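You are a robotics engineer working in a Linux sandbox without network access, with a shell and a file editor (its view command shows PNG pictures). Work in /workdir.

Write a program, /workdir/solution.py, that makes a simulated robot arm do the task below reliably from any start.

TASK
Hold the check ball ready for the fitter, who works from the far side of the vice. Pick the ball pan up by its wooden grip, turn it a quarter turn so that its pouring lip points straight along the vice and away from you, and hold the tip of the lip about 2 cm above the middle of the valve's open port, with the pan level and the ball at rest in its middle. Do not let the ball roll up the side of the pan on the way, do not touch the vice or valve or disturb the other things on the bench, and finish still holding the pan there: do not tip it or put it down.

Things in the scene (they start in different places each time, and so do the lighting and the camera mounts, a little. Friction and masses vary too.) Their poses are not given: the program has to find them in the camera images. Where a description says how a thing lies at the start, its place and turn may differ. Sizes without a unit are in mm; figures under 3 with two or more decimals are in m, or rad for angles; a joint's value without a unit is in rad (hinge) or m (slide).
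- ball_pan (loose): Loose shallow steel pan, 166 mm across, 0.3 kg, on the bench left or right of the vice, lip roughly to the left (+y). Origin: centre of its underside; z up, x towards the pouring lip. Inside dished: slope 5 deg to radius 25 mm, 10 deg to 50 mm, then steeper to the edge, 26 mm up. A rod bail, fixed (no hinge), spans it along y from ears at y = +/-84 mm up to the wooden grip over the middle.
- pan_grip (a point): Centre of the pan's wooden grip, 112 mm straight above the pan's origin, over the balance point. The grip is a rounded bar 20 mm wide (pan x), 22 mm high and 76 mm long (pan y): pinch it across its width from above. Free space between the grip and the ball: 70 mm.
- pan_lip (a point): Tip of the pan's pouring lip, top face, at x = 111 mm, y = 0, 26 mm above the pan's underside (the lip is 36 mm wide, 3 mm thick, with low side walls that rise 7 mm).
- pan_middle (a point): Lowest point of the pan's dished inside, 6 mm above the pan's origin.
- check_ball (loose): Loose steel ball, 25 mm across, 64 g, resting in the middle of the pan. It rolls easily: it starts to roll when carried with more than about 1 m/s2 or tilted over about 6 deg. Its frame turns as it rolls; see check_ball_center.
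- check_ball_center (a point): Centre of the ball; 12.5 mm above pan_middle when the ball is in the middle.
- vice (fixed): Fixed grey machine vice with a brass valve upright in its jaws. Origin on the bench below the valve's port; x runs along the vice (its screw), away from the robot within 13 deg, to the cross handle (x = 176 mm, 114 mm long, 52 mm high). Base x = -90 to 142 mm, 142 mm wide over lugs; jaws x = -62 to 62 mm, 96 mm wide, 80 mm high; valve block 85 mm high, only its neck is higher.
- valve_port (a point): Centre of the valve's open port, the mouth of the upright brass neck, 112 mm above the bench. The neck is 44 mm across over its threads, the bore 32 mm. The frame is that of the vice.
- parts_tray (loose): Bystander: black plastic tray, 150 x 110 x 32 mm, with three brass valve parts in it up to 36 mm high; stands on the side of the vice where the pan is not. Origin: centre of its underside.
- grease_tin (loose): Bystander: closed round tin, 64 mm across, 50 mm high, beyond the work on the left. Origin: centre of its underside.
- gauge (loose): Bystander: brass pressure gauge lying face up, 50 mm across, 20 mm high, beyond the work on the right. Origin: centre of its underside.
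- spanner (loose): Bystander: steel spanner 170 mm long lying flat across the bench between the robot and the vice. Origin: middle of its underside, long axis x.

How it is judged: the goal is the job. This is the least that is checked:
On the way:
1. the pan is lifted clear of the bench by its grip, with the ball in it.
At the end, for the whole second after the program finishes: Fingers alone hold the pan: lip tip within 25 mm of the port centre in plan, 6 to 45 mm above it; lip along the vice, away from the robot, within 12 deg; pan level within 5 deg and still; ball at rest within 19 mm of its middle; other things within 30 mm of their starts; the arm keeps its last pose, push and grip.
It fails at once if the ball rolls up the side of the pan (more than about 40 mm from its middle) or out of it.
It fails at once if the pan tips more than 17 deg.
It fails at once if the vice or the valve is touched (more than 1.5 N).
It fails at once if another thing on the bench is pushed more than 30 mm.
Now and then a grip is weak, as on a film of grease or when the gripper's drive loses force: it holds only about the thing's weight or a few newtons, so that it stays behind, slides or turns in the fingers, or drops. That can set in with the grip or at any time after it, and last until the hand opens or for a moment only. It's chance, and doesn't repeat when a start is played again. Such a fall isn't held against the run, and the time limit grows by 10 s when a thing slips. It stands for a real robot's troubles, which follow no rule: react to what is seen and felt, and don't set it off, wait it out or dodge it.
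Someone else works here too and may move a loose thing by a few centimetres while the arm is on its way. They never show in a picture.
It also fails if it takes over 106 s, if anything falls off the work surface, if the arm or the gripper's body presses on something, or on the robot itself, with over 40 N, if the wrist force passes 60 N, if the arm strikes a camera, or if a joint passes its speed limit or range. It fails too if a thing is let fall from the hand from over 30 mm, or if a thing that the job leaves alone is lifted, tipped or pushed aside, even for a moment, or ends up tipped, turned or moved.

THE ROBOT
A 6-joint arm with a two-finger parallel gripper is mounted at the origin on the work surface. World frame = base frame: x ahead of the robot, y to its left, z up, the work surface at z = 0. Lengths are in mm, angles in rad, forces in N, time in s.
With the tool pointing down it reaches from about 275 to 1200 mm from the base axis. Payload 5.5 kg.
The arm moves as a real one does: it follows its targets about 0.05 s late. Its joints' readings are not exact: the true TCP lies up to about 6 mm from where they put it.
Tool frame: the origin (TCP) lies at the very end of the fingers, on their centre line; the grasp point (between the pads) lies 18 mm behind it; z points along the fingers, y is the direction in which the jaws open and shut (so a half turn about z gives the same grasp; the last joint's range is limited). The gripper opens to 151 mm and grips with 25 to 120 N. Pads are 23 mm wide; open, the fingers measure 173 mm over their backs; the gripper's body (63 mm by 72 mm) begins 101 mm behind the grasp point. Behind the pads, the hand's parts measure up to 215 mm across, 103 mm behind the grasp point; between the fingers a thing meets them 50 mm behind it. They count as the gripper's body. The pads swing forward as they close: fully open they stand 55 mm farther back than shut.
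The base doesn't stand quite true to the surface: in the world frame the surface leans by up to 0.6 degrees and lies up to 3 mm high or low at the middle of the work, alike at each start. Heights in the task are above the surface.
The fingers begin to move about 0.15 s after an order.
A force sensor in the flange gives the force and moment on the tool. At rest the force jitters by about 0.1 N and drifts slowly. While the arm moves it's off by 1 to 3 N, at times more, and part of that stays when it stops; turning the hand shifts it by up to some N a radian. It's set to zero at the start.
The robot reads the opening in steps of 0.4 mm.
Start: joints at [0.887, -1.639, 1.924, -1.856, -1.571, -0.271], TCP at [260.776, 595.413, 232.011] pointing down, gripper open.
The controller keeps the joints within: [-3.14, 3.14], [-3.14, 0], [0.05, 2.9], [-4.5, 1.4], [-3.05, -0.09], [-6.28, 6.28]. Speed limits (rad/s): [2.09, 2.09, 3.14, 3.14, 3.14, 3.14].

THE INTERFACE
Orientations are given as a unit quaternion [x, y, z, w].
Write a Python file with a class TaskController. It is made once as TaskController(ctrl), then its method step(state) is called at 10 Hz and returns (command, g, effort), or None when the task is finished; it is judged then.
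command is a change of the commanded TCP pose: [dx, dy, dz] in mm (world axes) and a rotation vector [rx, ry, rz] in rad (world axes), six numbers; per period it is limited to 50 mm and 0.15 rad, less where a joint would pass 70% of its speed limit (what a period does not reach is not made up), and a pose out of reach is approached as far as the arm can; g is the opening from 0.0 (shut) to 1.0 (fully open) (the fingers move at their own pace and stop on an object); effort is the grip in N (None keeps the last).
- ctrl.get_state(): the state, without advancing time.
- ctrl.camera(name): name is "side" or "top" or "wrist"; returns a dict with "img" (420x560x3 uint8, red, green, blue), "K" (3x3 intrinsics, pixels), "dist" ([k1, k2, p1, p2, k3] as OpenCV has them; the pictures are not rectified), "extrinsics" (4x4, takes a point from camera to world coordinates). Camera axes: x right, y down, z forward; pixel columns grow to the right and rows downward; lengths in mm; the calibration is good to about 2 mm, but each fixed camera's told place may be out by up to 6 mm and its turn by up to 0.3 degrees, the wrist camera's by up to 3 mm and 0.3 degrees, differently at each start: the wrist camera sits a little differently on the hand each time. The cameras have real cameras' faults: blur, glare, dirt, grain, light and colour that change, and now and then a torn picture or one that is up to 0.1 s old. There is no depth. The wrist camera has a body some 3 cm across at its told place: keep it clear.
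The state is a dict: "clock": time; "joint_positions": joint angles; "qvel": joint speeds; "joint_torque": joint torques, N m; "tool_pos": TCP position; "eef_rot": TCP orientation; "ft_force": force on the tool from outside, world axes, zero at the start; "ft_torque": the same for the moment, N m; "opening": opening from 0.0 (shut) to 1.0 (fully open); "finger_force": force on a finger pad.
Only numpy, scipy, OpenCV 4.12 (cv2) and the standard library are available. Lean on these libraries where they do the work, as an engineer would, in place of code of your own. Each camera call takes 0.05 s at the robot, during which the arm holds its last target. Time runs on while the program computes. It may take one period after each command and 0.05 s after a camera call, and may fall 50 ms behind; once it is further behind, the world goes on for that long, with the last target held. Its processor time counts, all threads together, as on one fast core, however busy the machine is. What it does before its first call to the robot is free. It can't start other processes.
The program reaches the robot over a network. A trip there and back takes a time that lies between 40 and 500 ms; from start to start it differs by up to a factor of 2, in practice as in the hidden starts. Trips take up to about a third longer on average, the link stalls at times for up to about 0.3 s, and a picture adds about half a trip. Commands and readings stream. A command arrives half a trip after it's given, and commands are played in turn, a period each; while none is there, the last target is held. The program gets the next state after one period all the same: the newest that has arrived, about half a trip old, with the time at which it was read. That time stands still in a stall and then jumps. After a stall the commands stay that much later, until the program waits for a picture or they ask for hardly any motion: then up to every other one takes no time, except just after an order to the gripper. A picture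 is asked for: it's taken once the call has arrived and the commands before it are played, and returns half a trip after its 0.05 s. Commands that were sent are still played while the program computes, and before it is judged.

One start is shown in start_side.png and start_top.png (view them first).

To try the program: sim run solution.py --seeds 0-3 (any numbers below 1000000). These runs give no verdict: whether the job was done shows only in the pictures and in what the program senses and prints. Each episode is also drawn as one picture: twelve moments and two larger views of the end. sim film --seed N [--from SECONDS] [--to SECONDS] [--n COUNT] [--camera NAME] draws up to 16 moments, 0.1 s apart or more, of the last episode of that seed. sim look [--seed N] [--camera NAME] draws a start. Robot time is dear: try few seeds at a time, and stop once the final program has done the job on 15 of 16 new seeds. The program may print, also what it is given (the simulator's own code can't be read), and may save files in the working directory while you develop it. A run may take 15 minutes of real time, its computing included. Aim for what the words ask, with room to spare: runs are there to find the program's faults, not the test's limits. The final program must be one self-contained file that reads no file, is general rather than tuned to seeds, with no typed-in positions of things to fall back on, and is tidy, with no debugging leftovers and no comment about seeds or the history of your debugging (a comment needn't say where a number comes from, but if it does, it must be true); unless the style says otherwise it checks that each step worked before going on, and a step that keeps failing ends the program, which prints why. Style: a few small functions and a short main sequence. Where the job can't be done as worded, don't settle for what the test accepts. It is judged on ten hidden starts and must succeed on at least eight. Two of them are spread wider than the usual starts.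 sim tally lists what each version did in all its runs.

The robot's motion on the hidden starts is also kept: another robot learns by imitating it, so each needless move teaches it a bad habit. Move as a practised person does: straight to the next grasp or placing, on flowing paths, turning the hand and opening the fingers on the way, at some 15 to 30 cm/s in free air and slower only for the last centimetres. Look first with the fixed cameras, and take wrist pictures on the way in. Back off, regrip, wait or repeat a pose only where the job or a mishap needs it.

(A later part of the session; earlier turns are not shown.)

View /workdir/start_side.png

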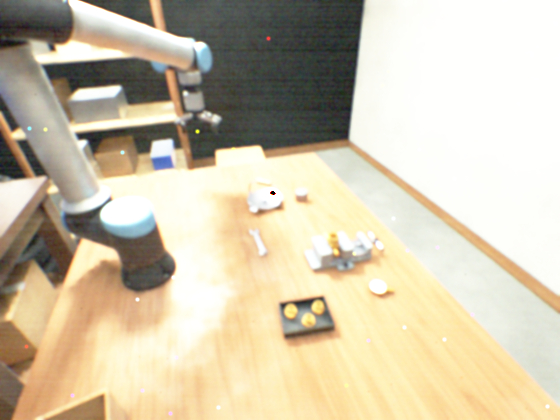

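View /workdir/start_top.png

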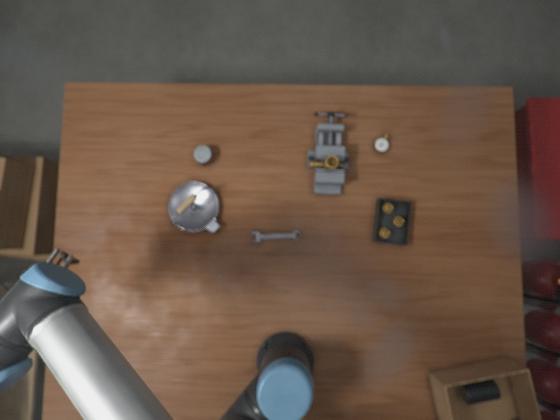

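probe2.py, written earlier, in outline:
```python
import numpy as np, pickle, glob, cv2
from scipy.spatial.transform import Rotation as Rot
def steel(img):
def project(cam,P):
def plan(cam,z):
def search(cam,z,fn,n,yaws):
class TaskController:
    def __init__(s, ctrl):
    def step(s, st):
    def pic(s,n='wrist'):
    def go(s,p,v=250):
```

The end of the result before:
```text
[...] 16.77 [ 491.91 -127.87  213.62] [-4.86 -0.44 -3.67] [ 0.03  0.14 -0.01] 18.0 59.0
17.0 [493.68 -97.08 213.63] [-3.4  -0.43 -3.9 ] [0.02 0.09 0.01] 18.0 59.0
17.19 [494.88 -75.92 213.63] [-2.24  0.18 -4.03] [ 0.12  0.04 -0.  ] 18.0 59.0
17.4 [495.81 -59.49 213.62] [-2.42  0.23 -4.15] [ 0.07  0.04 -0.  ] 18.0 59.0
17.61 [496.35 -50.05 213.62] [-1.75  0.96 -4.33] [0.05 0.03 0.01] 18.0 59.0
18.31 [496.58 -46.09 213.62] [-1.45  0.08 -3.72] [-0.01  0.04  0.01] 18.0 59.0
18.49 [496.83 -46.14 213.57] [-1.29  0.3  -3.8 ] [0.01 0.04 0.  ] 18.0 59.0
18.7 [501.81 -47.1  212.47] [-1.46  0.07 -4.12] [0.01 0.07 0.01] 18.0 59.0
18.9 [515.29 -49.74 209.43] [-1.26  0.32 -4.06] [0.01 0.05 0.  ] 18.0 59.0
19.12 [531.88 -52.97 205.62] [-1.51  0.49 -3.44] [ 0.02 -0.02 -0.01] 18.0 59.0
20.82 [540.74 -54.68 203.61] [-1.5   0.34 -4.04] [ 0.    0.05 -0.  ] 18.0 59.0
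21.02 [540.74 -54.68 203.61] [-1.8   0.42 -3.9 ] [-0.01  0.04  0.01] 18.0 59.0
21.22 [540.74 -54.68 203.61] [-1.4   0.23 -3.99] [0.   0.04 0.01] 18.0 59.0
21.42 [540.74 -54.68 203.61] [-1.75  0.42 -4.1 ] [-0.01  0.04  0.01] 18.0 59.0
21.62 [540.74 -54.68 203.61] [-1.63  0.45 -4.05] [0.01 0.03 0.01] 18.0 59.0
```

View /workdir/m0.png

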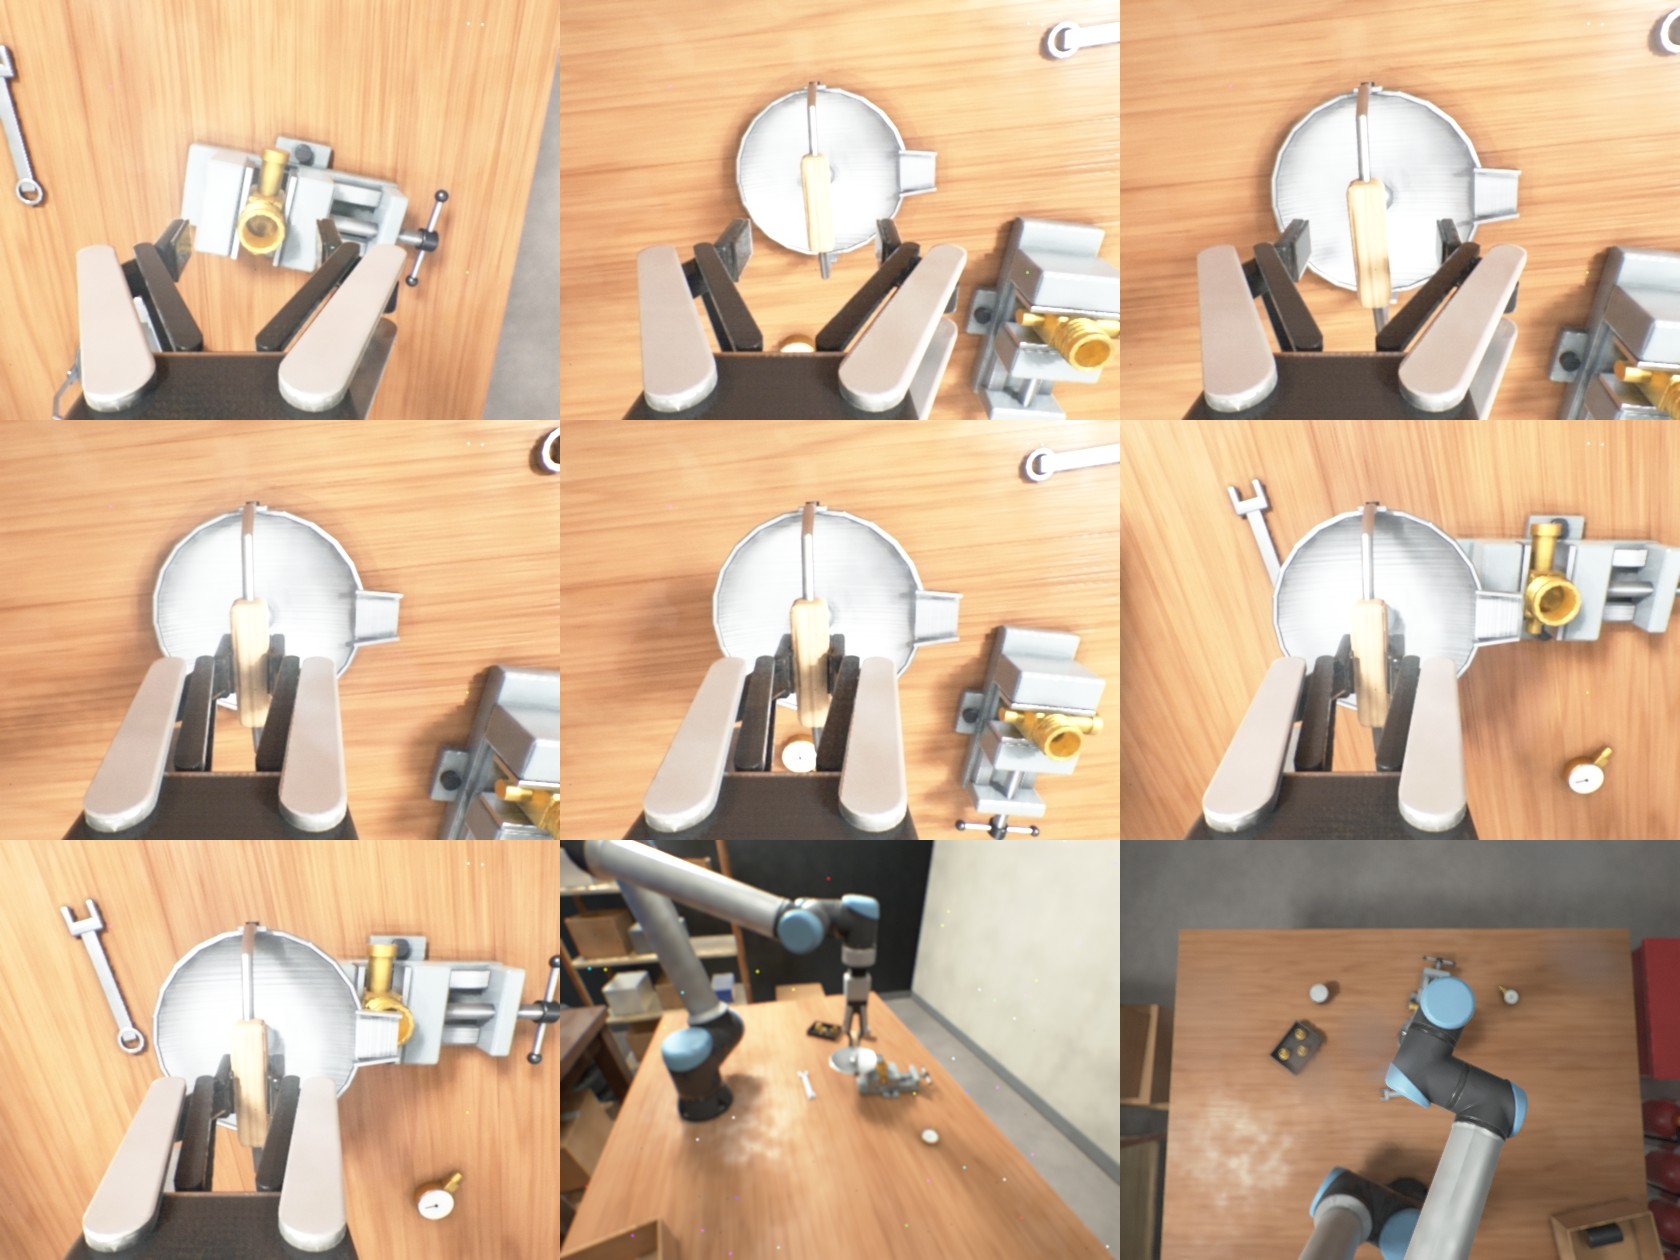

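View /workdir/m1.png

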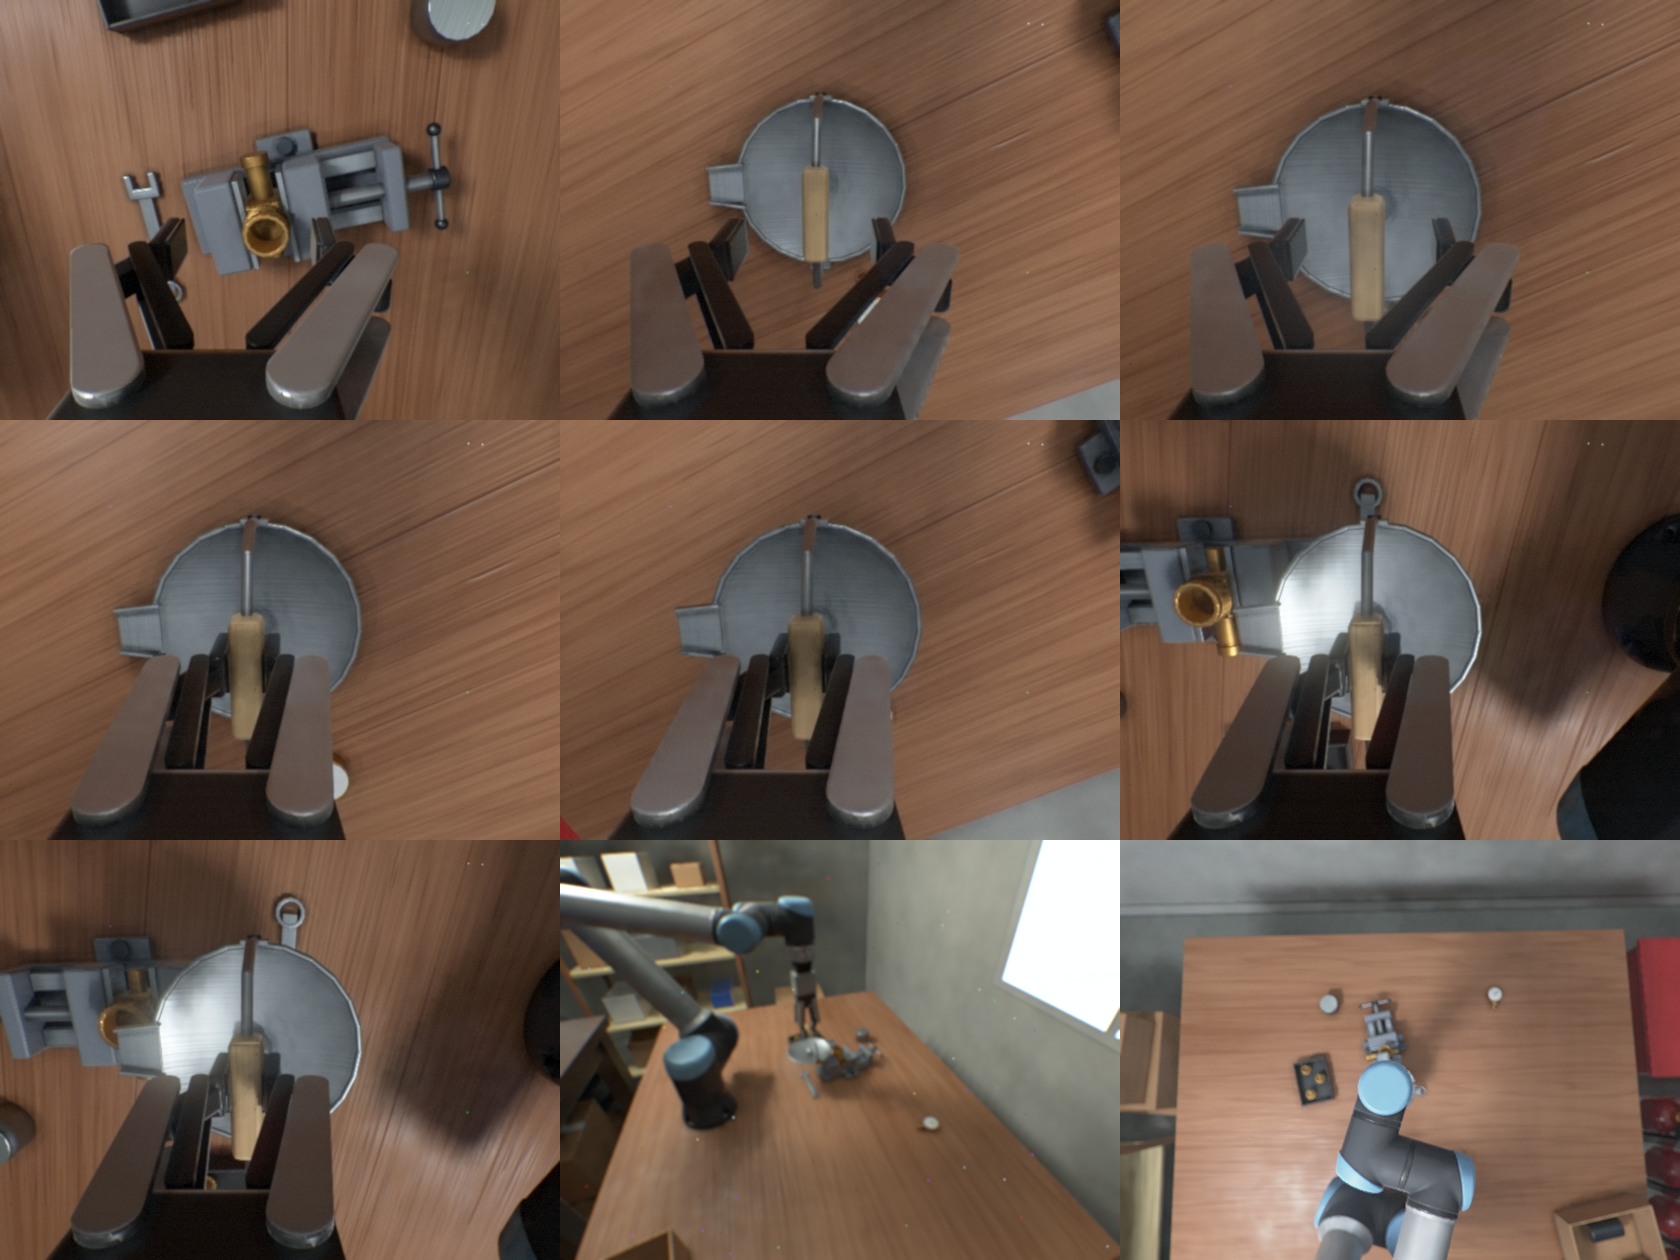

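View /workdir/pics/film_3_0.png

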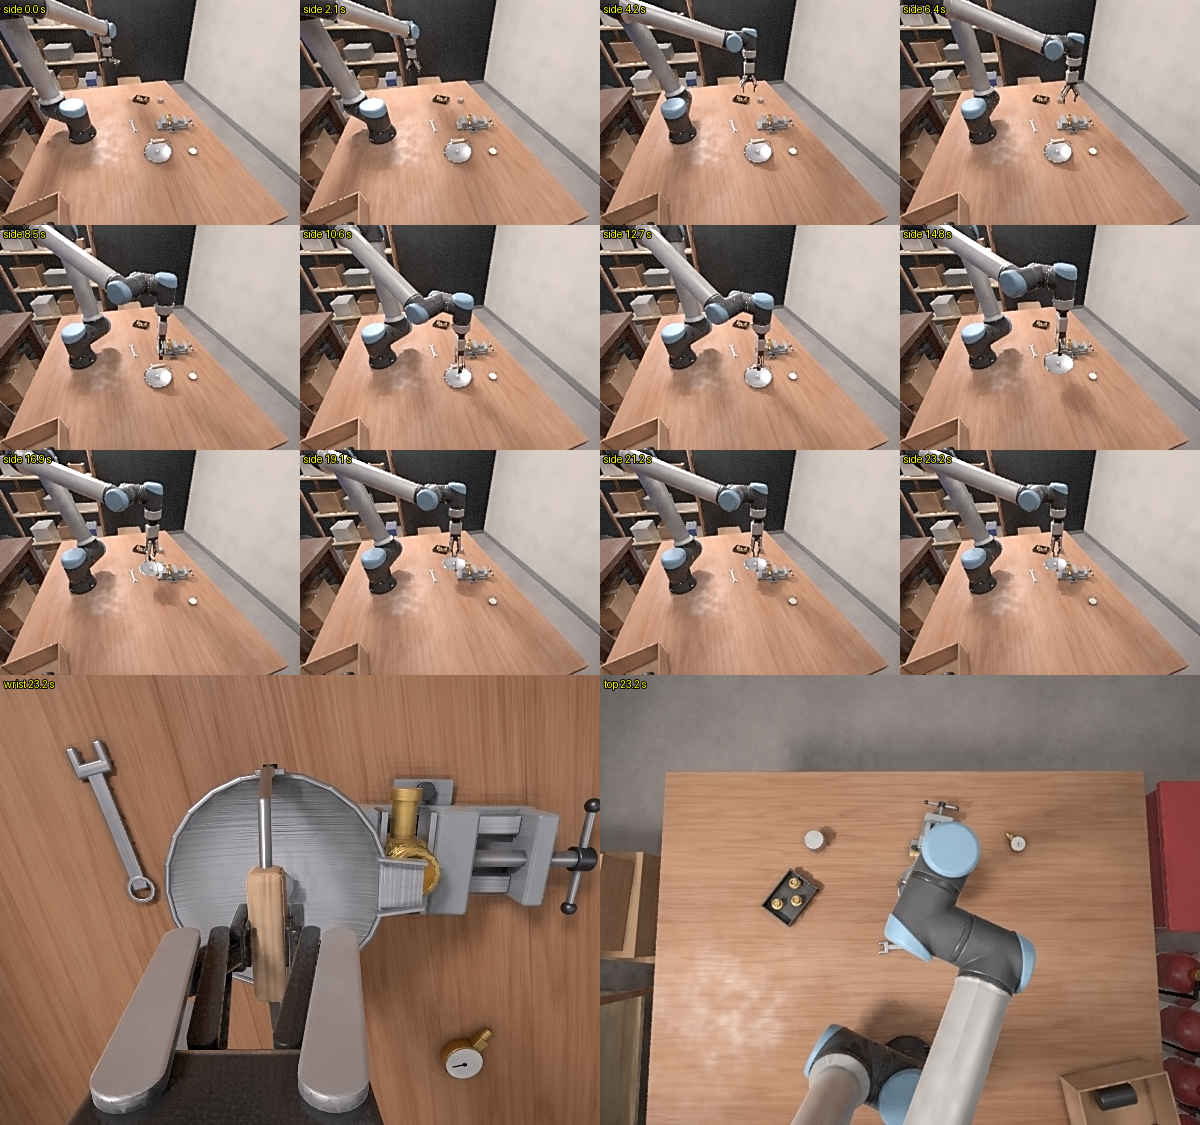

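```bash
cd /workdir; cat > v1.py <<'E'
import cv2,numpy as np,pickle
from probe2 import *
rows=[]
for k,(x,y,t) in enumerate([(650,-76,-0.19),(506,80,0.19)]):
    log,pics=pickle.load(open(f'data/q_{k}.pk','rb'))
    row=[]
    for c,z in ((pics[1],10),(pics[1],80),(pics[0],60)):
        b,a=np.meshgrid(np.arange(100,-100,-.5),np.arange(-120,200,.5),indexing='ij')
        P=np.dstack([x+a*np.cos(t)-b*np.sin(t),y+a*np.sin(t)+b*np.cos(t),0*a+z])
        im=cv2.remap(c['img'][...,::-1].copy(),project(c,P),None,cv2.INTER_CUBIC)
        for g in range(-100,200,50): cv2.line(im,(2*(g+120),0),(2*(g+120),400),(0,255,0) if g else (255,0,0),1)
        for g in (-50,0,50): cv2.line(im,(0,2*(100-g)),(640,2*(100-g)),(0,255,0) if g else (255,0,0),1)
        row.append(im)
    rows.append(np.hstack(row))
    c=pics[6]; s=steel(c['img']); 
    n=lambda a:cv2.cvtColor(cv2.normalize(a,None,0,255,cv2.NORM_MINMAX).astype(np.uint8),cv2.COLOR_GRAY2BGR)
    rows.append(cv2.resize(np.hstack([n(steel(pics[i]['img']))[:350] for i in (2,6,7)]),(1920,400)))
cv2.imwrite('m.png',np.vstack(rows))
E
python3 v1.py
```

View /workdir/m.png

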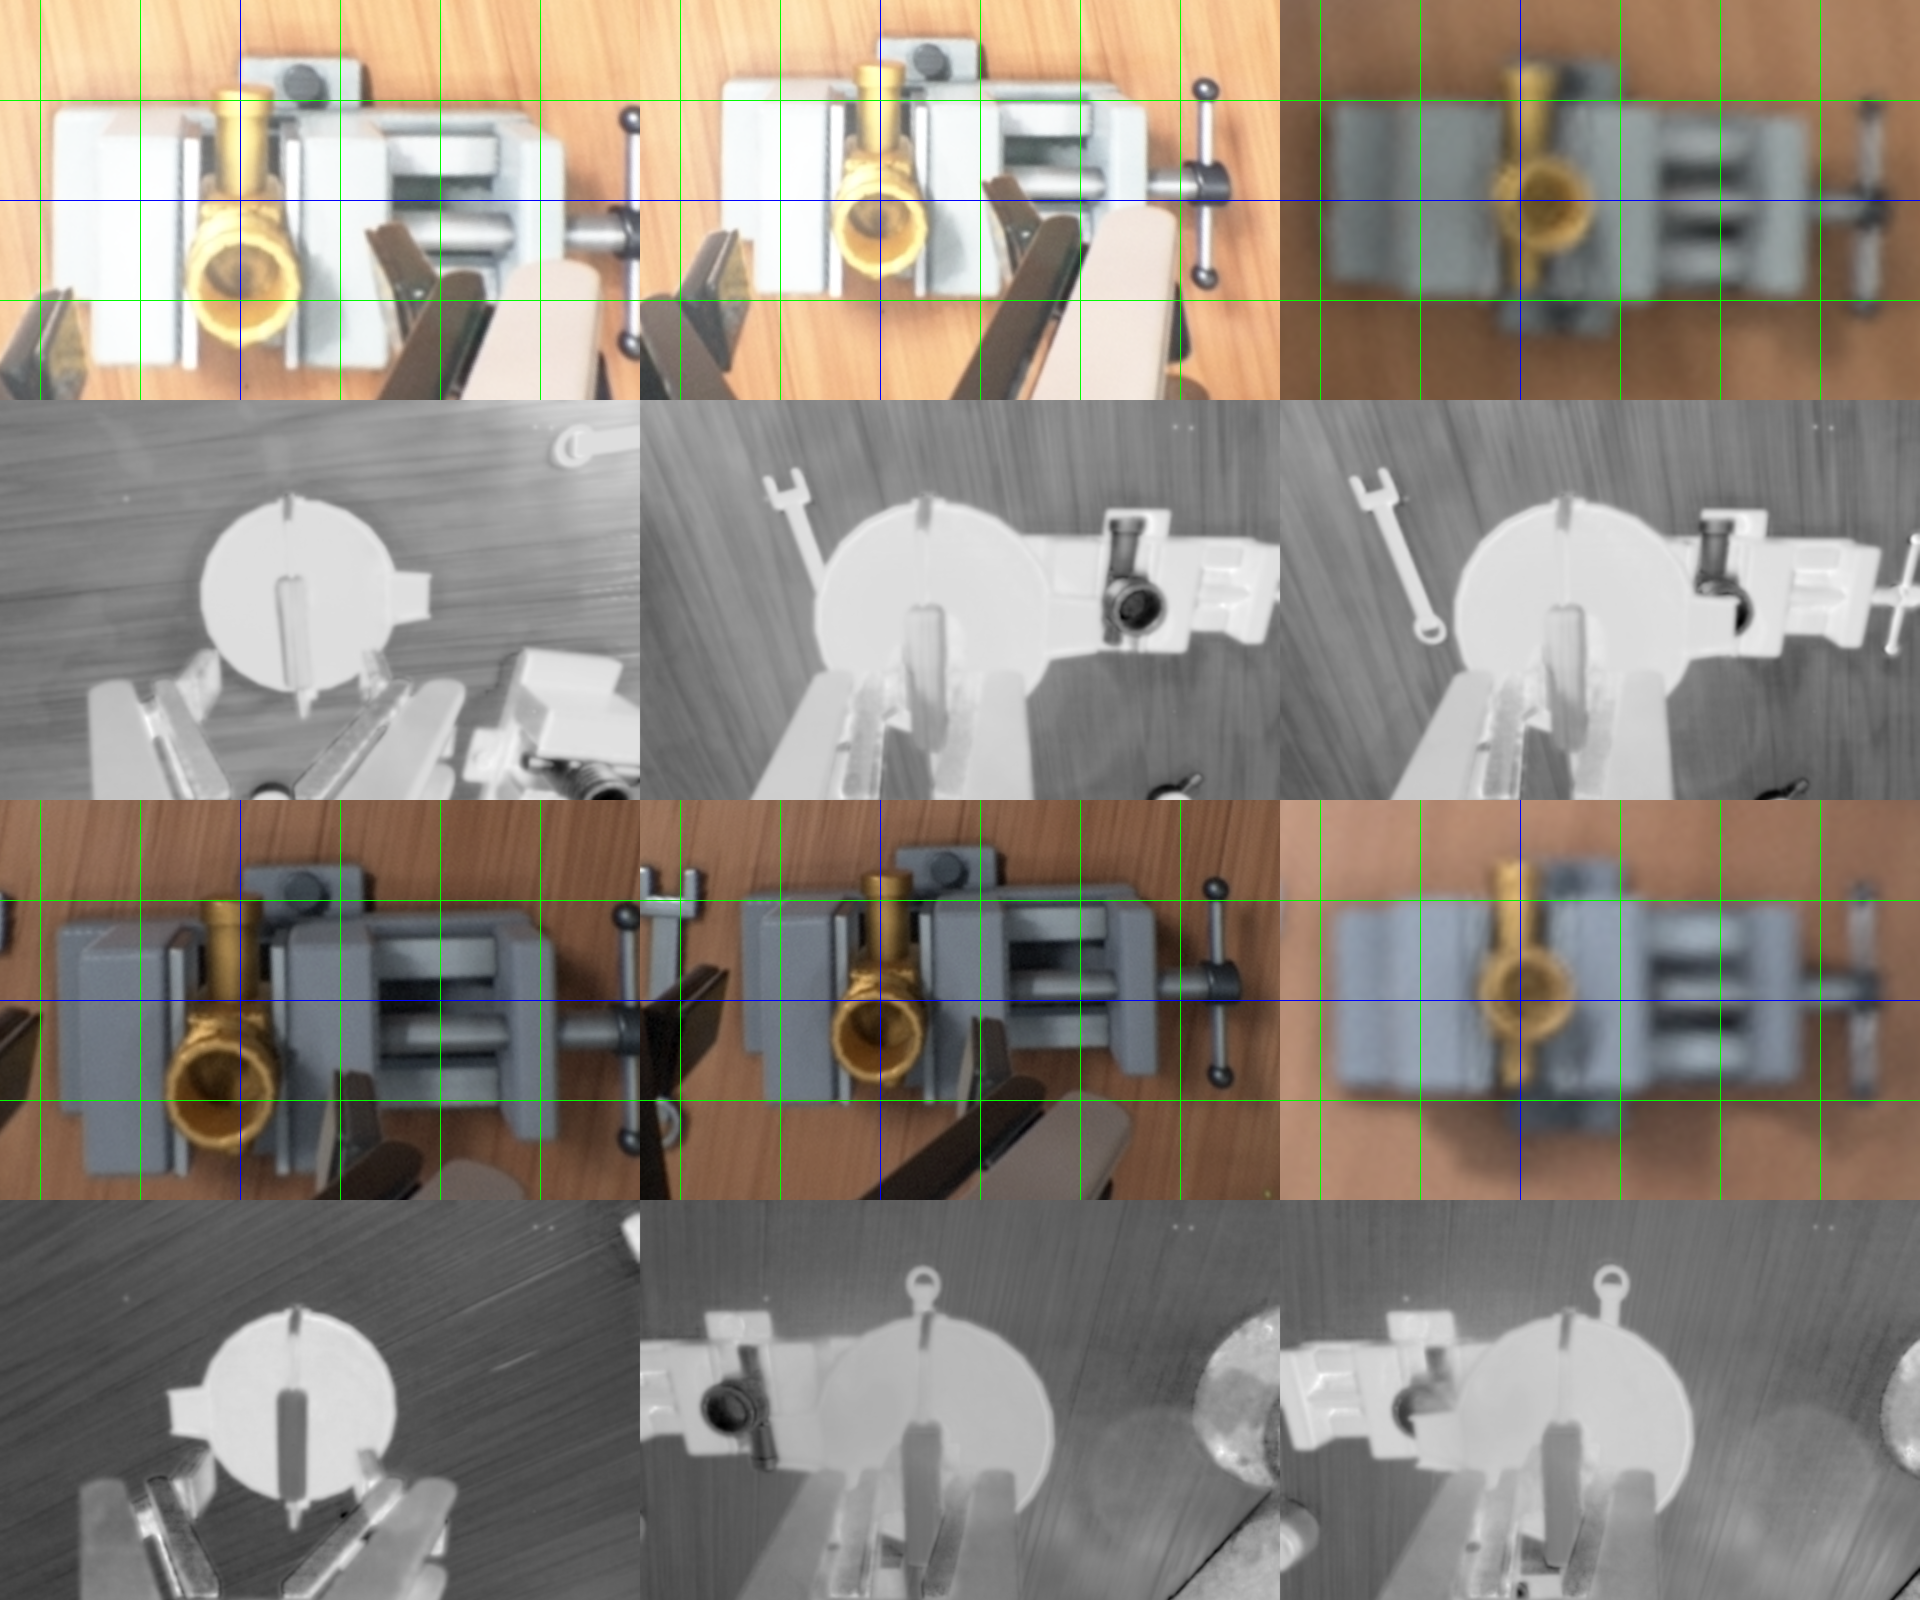

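```bash
cd /workdir; cat > solution.py <<'E'
"""Pick up the ball pan by its grip and hold its lip just above the valve's port.

Lengths are in mm, angles in rad. A thing's pose is [x, y, z, yaw, pitch, roll], with the pan's
origin at its grip and the vice's at the port. The hand always points down: its pose is
[x, y, z, yaw], of the grasp point and of the direction in which the jaws open.
"""
import cv2
import numpy as np
from scipy.optimize import least_squares
from scipy.spatial.transform import Rotation

DT = 0.1
TRIES = 4

# The things and the hand
GRIP_HEIGHT, PORT_HEIGHT = 112.0, 112.0
LIP_TIP = np.array([111.0, 0.0, -86.0])
TCP_TO_GRASP, FULL_OPENING = 18.0, 151.0

# The moves
LIP_GAP = 20.0                       # lip tip above the port
HOVER = 65.0                         # hand above the grip for the look before the grasp
SHORT, EXTRA = 40.0, 10.0            # the look at the port is from this far back and this much higher
OPEN, EFFORT = 76.0, 60.0
FREE = (280.0, 1.2, 7)               # a pace: mm/s, rad/s, periods to reach that speed
NEAR = (150.0, 0.8, 5)
CARRY = (155.0, 0.9, 10)             # about 0.3 m/s2, a third of what rolls the ball


class Failure(Exception):
    """The job cannot go on."""


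class BadGrip(Exception):
    """The pan is not, or no longer, held as it should be."""


# ---------------------------------------------------------------- outlines

def wall(corners, low, high, steel=True):
    """Samples along an upright wall whose corners run anticlockwise round the solid.

    Each row is x, y, outward normal, lowest z, highest z, and +1 for steel or -1 for wood or brass.
    """
    rows = []
    for a, b in zip(np.array(corners[:-1], float), np.array(corners[1:], float)):
        length = np.linalg.norm(b - a)
        count = max(1, round(length / 5))
        dx, dy = (b - a) / length
        rows += [[*(a + (b - a) * (i + 0.5) / count), dy, -dx, low, high, 1 if steel else -1]
                 for i in range(count)]
    return np.array(rows)


def arc(radius, start, stop, step):
    angles = np.radians(np.arange(start, stop + step / 2, step))
    return radius * np.c_[np.cos(angles), np.sin(angles)]


def mirrored(*walls):
    """The walls and their mirror images in y."""
    half = np.vstack(walls)
    return np.vstack([half, half * [1, -1, 1, -1, 1, 1, 1]])


RIM = mirrored(wall(arc(83, 18, 82, 4), -89, -86), wall(arc(83, 98, 178, 4), -89, -86))
PAN = np.vstack([RIM, mirrored(
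    wall([(111, 0), (111, 16)], -89, -86), wall([(110, 19), (86, 20)], -89, -80),
    wall([(10, 0), (10, 34)], -5, 5, False), wall([(-10, 34), (-10, 0)], -5, 5, False),
    wall([(7, 38), (-7, 38)], -5, 5, False))])
NECK = mirrored(wall(arc(22, 0, 80, 8), -10, 0, False))
VICE = np.vstack([NECK, mirrored(
    wall([(142, 0), (142, 42)], -112, -42), wall([(140, 43), (66, 43)], -112, -85),
    wall([(-26, 48), (-62, 48)], -90, -32), wall([(-66, 43), (-90, 43), (-90, 0)], -112, -90))])


# ---------------------------------------------------------------- vision

def rotation(pose):
    return Rotation.from_euler("ZYX", pose[3:]).as_matrix()


class View:
    """A picture as log(blue / red): high on steel, low on wood and brass, in light or shade."""

    def __init__(self, shot):
        img = cv2.GaussianBlur(shot["img"].astype(np.float32), (0, 0), 1.0) + 8
        self.steel = np.log(img[..., 2] / img[..., 0])
        K = np.asarray(shot["K"])
        maps = cv2.initUndistortRectifyMap(K, np.asarray(shot["dist"]), None, K,
                                           self.steel.shape[::-1], cv2.CV_32FC1)
        self.steel = self.sample(*maps)
        self.eye = np.asarray(shot["extrinsics"])[:3, 3]
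        self.matrix = K @ np.linalg.inv(shot["extrinsics"])[:3]

    def sample(self, u, v):
        return cv2.remap(self.steel, u.astype(np.float32), v.astype(np.float32), cv2.INTER_LINEAR,
                         borderMode=cv2.BORDER_REPLICATE)

    def project(self, points):
        h = points @ self.matrix[:, :3].T + self.matrix[:, 3]
        return h[..., :2] / h[..., 2:]

    def silhouette(self, model, pose):
        """The model's outline from here, in its own frame: points, and normals towards the steel."""
        eye = (self.eye - pose[:3]) @ rotation(pose)
        facing = np.sum((eye[:2] - model[:, :2]) * model[:, 2:4], axis=1) > 0
        points = np.c_[model[:, :2], np.where(facing, model[:, 4], model[:, 5])]
        return points, np.c_[-model[:, 2:4] * model[:, 6:], np.zeros(len(model))]


def search(view, model, guess, reach, yaws, cell=4.0):
    """The level pose within reach of the guess whose outline best matches a plan view."""
    z = guess[2] + np.median(model[:, 5])
    half = int(1.3 * np.hypot(model[:, 0], model[:, 1]).max() / cell) + 2
    nx, ny = (np.broadcast_to(reach, 2) / cell).astype(int)
    x, y = np.mgrid[-nx - half:nx + half + 1, -ny - half:ny + half + 1] * cell
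    pixels = view.project(np.dstack([x + guess[0], y + guess[1], np.full_like(x, z)]))
    plan = cv2.GaussianBlur(view.sample(pixels[..., 0], pixels[..., 1]), (0, 0), 1.0)
    slope = np.dstack(np.gradient(plan))
    slope /= np.sqrt(np.sum(slope ** 2, axis=2, keepdims=True) + 0.1 ** 2)
    found = []
    for yaw in yaws:
        pose = np.r_[guess[:3], yaw, 0, 0]
        points, normals = (a @ rotation(pose).T for a in view.silhouette(model, pose))
        rays = points + pose[:3] - view.eye
        offsets = (view.eye + rays * (z - view.eye[2]) / rays[:, 2:] - pose[:3])[:, :2]
        cells = np.clip(np.round(offsets / cell).astype(int) + half, 0, 2 * half)
        template = np.zeros((2 * half + 1, 2 * half + 1, 2), np.float32)
        np.add.at(template, tuple(cells.T), normals[:, :2])
        _, score, _, (j, i) = cv2.minMaxLoc(cv2.matchTemplate(slope, template, cv2.TM_CCORR))
        found.append((score, pose + [(i - nx) * cell, (j - ny) * cell, 0, 0, 0, 0]))
    return max(found, key=lambda f: f[0])[1]


def find_edges(view, model, pose, reach):
    """For each outline point: the best edge within reach pixels, its direction and its contrast."""
    points, normals = view.silhouette(model, pose)
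    R = rotation(pose)
    world, normals = points @ R.T + pose[:3], normals @ R.T
    pixels = view.project(world)
    along = view.project(world + np.cross(normals, R[:, 2])) - pixels
    across = along[:, ::-1] * [1, -1] / np.linalg.norm(along, axis=1, keepdims=True)
    steps = np.arange(-reach - 1.5, reach + 1.6, 0.25)
    line = pixels[:, None] + steps[:, None] * across[:, None]
    profile = view.sample(line[..., 0], line[..., 1])
    rise = profile[:, 12:] - profile[:, :-12]
    edges = pixels + steps[6:-6][rise.argmax(axis=1), None] * across
    return points, edges, across, rise.max(axis=1)


def fit(view, model, guess, slack, reaches=(6, 4, 3)):
    """Pull the outline onto the edges; slack is how far each pose number is free to stray.

    Returns the pose and the share of the outline that lies on an edge.
    """
    pose = guess
    for reach in reaches:
        points, edges, across, contrast = find_edges(view, model, pose, reach)
        weight = np.clip(contrast / max(np.percentile(contrast, 70), 0.05), 0, 1) ** 2

        def misfit(p):
            return np.sum((view.project(points @ rotation(p).T + p[:3]) - edges) * across, axis=1)

        pose = least_squares(lambda p: np.r_[weight * misfit(p), (p - guess) / slack], pose,
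                             x_scale=slack, loss="cauchy", f_scale=reach / 4, xtol=1e-4, ftol=1e-3,
                             max_nfev=15).x
    return pose, np.mean((np.abs(misfit(pose)) < 1.25) & (contrast > 0.04))


def see_pan(view, guess, reach, slack):
    """Find the standing pan: its place from the rim, then its turn from the lip and the grip."""
    pose = search(view, RIM, guess, reach, [0.0])
    pose = search(view, PAN, pose, 8, np.radians(np.arange(0, 360, 5)))
    return fit(view, PAN, pose, slack)


def see_vice(view, guess, reach, slack):
    pose = search(view, VICE, guess, reach, np.radians(np.arange(-24, 25, 6)))
    pose = search(view, VICE, pose, 16, pose[3] + np.radians(np.arange(-6, 7, 2)))
    return fit(view, VICE, pose, slack)


def see_port(view, vice):
    pose = search(view, NECK, vice, 22, [vice[3]], cell=1.5)
    return fit(view, NECK, pose, np.array([10, 10, 0.01, 1e-4, 1e-4, 1e-4]), (3, 3))
E
cat > vt.py <<'E'
import cv2,numpy as np,pickle,time,sys
from solution import *
np.set_printoptions(precision=1, suppress=True, linewidth=170)
def deg(p): return np.r_[p[:3],np.degrees(p[3:])]
def draw(im,view,model,pose,s=1,o=(0,0),col=(0,255,0)):
    pts,_=view.silhouette(model,pose)
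    for u in view.project(pts@rotation(pose).T+pose[:3]):
        cv2.circle(im,tuple(np.round(((u-o+.5)*s-.5)).astype(int)),1,col,-1)
if __name__=='__main__':
    cam=pickle.load(open('data/p_0.pk','rb'))['top']
    S=np.array([20,20,3,.2,.005,.005]); out=[]
    for i in range(48):
        im=cv2.imread(f'looks/top_{i}.png'); cam['img']=im[...,::-1].copy()
        t=time.process_time(); v=View(cam); g=np.array([620,0,112.,0,0,0])
        p,q=see_pan(v,g,(400,620),S); w,r=see_vice(v,g,(400,620),S)
        print(i,deg(p),round(q,2),deg(w),round(r,2),round(time.process_time()-t,2))
        tiles=[]
        for m,x in((PAN,p),(VICE,w)):
            c=np.round(v.project(x[:3]-[0,0,60])).astype(int)-[45,55]
            T=cv2.resize(im[c[1]:c[1]+100,c[0]:c[0]+90],None,fx=2,fy=2,interpolation=cv2.INTER_CUBIC); draw(T,v,m,x,2,c); tiles.append(T)
        out.append(np.hstack(tiles))
    cv2.imwrite('m.png',np.vstack([np.hstack(out[i*6:i*6+6]) for i in range(8)]))
E
OMP_NUM_THREADS=1 python3 vt.py
```

View /workdir/m.png

```text
0 [ 479.3 -288.9  167.9   87.8    1.1   -0. ] 0.98 [649.6 -77.2 112.1 -12.7  -0.1   0.1] 0.77 0.52
1 [ 548.  -290.1  138.2  244.3   -0.1    0.1] 0.98 [508.6  66.8 111.2  11.7  -0.1   0. ] 0.83 0.52
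2 [ 520.8 -241.3  136.4   48.8    0.1   -0. ] 0.98 [605.   -8.7 111.8 -11.3  -2.6   0. ] 0.67 0.49
3 [ 422.6 -314.3  149.4    4.5    0.    -0.1] 0.96 [661.4 -19.7 111.5   0.7  -5.3   0.1] 0.67 0.5
4 [ 603.2 -302.5  133.4  147.5    1.7   -0. ] 0.99 [638.1 -86.8  86.6 -12.1  -0.1  -0. ] 0.83 0.5
5 [410.7 356.9 160.5 349.8  -0.1   0. ] 0.94 [607.  115.1 110.3  -4.6  -0.2   0.1] 0.9 0.5
6 [509.3 337.4 161.8 254.3   0.1   0.1] 0.91 [560.4  70.4 113.3  -4.   -2.8  -0. ] 0.82 0.47
7 [ 420.5 -316.8  166.9  271.2   -1.7   -0.1] 0.96 [702.7 -55.3 111.8  -9.3  -4.   -0. ] 0.72 0.49
8 [515.9 353.8 171.7 220.7   3.5  -0. ] 0.98 [509.3 186.9 112.    5.5  -1.   -0. ] 0.87 0.51
9 [408.7 248.8 134.4 325.1  -0.   -0. ] 0.96 [608.1  -5.2 111.3   8.6  -3.6   0.1] 0.81 0.49
10 [ 413.  -300.1  113.6  315.8   -2.5    0. ] 0.97 [607.3 -69.  111.3 -10.6  -4.4   0.1] 0.81 0.49
11 [430.7 235.5 139.5 137.2   0.   -0. ] 0.89 [479.5 -90.5 111.9 -12.8   0.   -0. ] 0.79 0.5
12 [ 566.7 -332.8  174.   232.1    0.     0. ] 0.97 [516.   91.9 112.5  -7.8  -1.2  -0. ] 0.72 0.5
13 [ 538.8 -344.5  151.7  153.8    2.1    0.1] 0.96 [605.  -55.4 111.6  -5.6  -3.3   0.1] 0.8 0.44
14 [617.9 270.4 164.3 177.7   1.2   0. ] 0.99 [583.   55.  111.7   6.5  -2.5   0. ] 0.8 0.46
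15 [425.1 225.8 142.1 326.2   0.2   0. ] 0.98 [583.7 -45.7 111.3 -13.   -3.1  -0. ] 0.8 0.51
16 [ 521.3 -168.8  157.3  160.7   -0.     0. ] 0.94 [639.2   6.9 111.5  -3.6  -3.6  -0.1] 0.71 0.52
17 [467.4 213.1 161.4 133.5   2.4  -0. ] 0.99 [644.  -42.7 112.5  -5.4  -2.9   0.1] 0.74 0.55
18 [638.9 240.6 138.1 129.7   2.   -0. ] 0.95 [715.5 -84.4  92.4 -12.5  -4.    0.1] 0.89 0.5
19 [535.1 330.6 141.4 151.   -0.1  -0.1] 0.97 [596.5 150.7 111.2 -11.6  -2.8   0. ] 0.79 0.53
20 [529.  317.3 158.7 204.3   3.7  -0. ] 0.97 [540.9  60.5 111.2   0.6  -1.2  -0. ] 0.79 0.52
21 [471.1 337.  169.2 330.6   0.9  -0. ] 1.0 [552.6  60.1 111.8  -9.2  -0.3  -0.1] 0.87 0.46
22 [376.7 243.2 179.8 118.4   0.1   0. ] 0.91 [ 653.2 -181.3  112.9    4.4   -0.2   -0. ] 0.84 0.53
23 [ 435.  -372.8  142.4   69.2   -0.1   -0. ] 0.89 [703.5  -4.  111.7 -11.3  -5.    0.1] 0.81 0.54
24 [ 391.7 -191.2  155.3  329.2   -0.1   -0. ] 0.95 [ 597.6 -112.5  111.7   -2.    -3.6    0.1] 0.69 0.51
25 [ 395.9 -290.2  137.9  304.6    0.     0. ] 0.99 [678.5 -56.1  89.   -2.4  -3.5   0.1] 0.85 0.52
26 [570.3 380.8 142.6 160.    3.   -0. ] 0.98 [549.7 -25.7 111.2   3.7  -2.9   0. ] 0.87 0.54
27 [ 357.1 -259.4  147.3   -2.     0.1    0. ] 0.96 [ 666.5 -174.6   73.7   -5.8   -3.7   -0. ] 0.92 0.5
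28 [ 548.1 -222.   161.8  337.5    0.    -0. ] 1.0 [557.7 120.9 111.2 -13.3  -2.7   0. ] 0.78 0.51
29 [ 428.2 -221.   179.1   -0.8   -0.1   -0. ] 0.93 [504.7  13.5 112.8  -4.1  -2.9  -0. ] 0.79 0.53
30 [418.5 254.1 156.4 309.3   0.1   0. ] 0.98 [683.   21.4 111.6   3.9  -3.7   0. ] 0.69 0.52
31 [ 402.7 -305.6  138.7  120.2   -0.1   -0. ] 0.91 [696.2 -20.4  81.3  -0.6  -0.1   0. ] 0.77 0.56
32 [539.5 365.  176.2 269.6  -1.1   0. ] 0.97 [599.3 -41.3 111.4  -3.5  -2.2   3. ] 0.79 0.56
33 [ 535.2 -244.4  170.6  104.9    2.6   -0. ] 0.99 [680.8  49.2 120.4  -8.9  -3.8  -0. ] 0.81 0.5
34 [434.3 289.1 133.4 114.6  -1.2   0. ] 0.98 [505.   44.7 111.1   1.8  -2.6   0. ] 0.83 0.53
35 [418.4 169.6 155.5 296.8  -0.    0. ] 0.93 [632.   -3.  113.9  11.4  -0.   -0. ] 0.89 0.52
36 [ 536.3 -345.5  156.1   66.    -0.3    0. ] 0.91 [530.5 -83.6 111.8  -2.9  -1.3   0.1] 0.92 0.52
37 [ 384.5 -392.7  165.7   94.9    0.2   -0. ] 0.94 [686.    8.8 111.4   6.3  -2.9   2.2] 0.81 0.5
38 [452.9 261.7 153.7 245.3   0.1  -0. ] 0.94 [711.2 -75.1 111.8   0.6  -3.3  -0. ] 0.67 0.56
39 [373.8 357.5 140.5 259.9   1.1  -0. ] 0.95 [611.2  66.5 111.9  -4.3   0.1  -0. ] 0.69 0.48
40 [408.2 268.9 145.6 345.9  -0.   -0. ] 0.97 [579.3  52.7  96.3 -11.5  -0.1  -0. ] 0.83 0.47
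41 [633.8 174.9 177.7 103.3   0.1   0. ] 0.93 [627.5  -6.2 112.7   7.6  -0.    0.1] 0.9 0.47
42 [ 400.9 -274.5  141.2  341.3    0.9    0.1] 0.95 [566.5 -12.8 111.9   3.   -0.7   4. ] 0.83 0.42
43 [ 442.2 -266.3  157.5  304.9   -1.8    0. ] 0.98 [596.6 -76.7 119.9   7.3  -1.9   0. ] 0.9 0.53
44 [ 506.4 -351.2  153.8  227.9   -0.7    0. ] 0.93 [547.3  25.4 111.9  14.   -1.8   0. ] 0.81 0.48
45 [360.6 315.7 151.4 353.3  -0.   -0. ] 0.93 [544.2  99.9 112.2   7.3  -0.    0. ] 0.91 0.43
46 [ 492.6 -200.4  135.3  298.9   -1.1    0.1] 0.98 [671.6 -84.  110.6   3.2  -4.2  -0. ] 0.86 0.43
47 [ 592.1 -196.2  170.3  242.3   -0.1    0. ] 0.97 [692.5  18.2 111.8  -8.4  -3.5   0. ] 0.81 0.43
```

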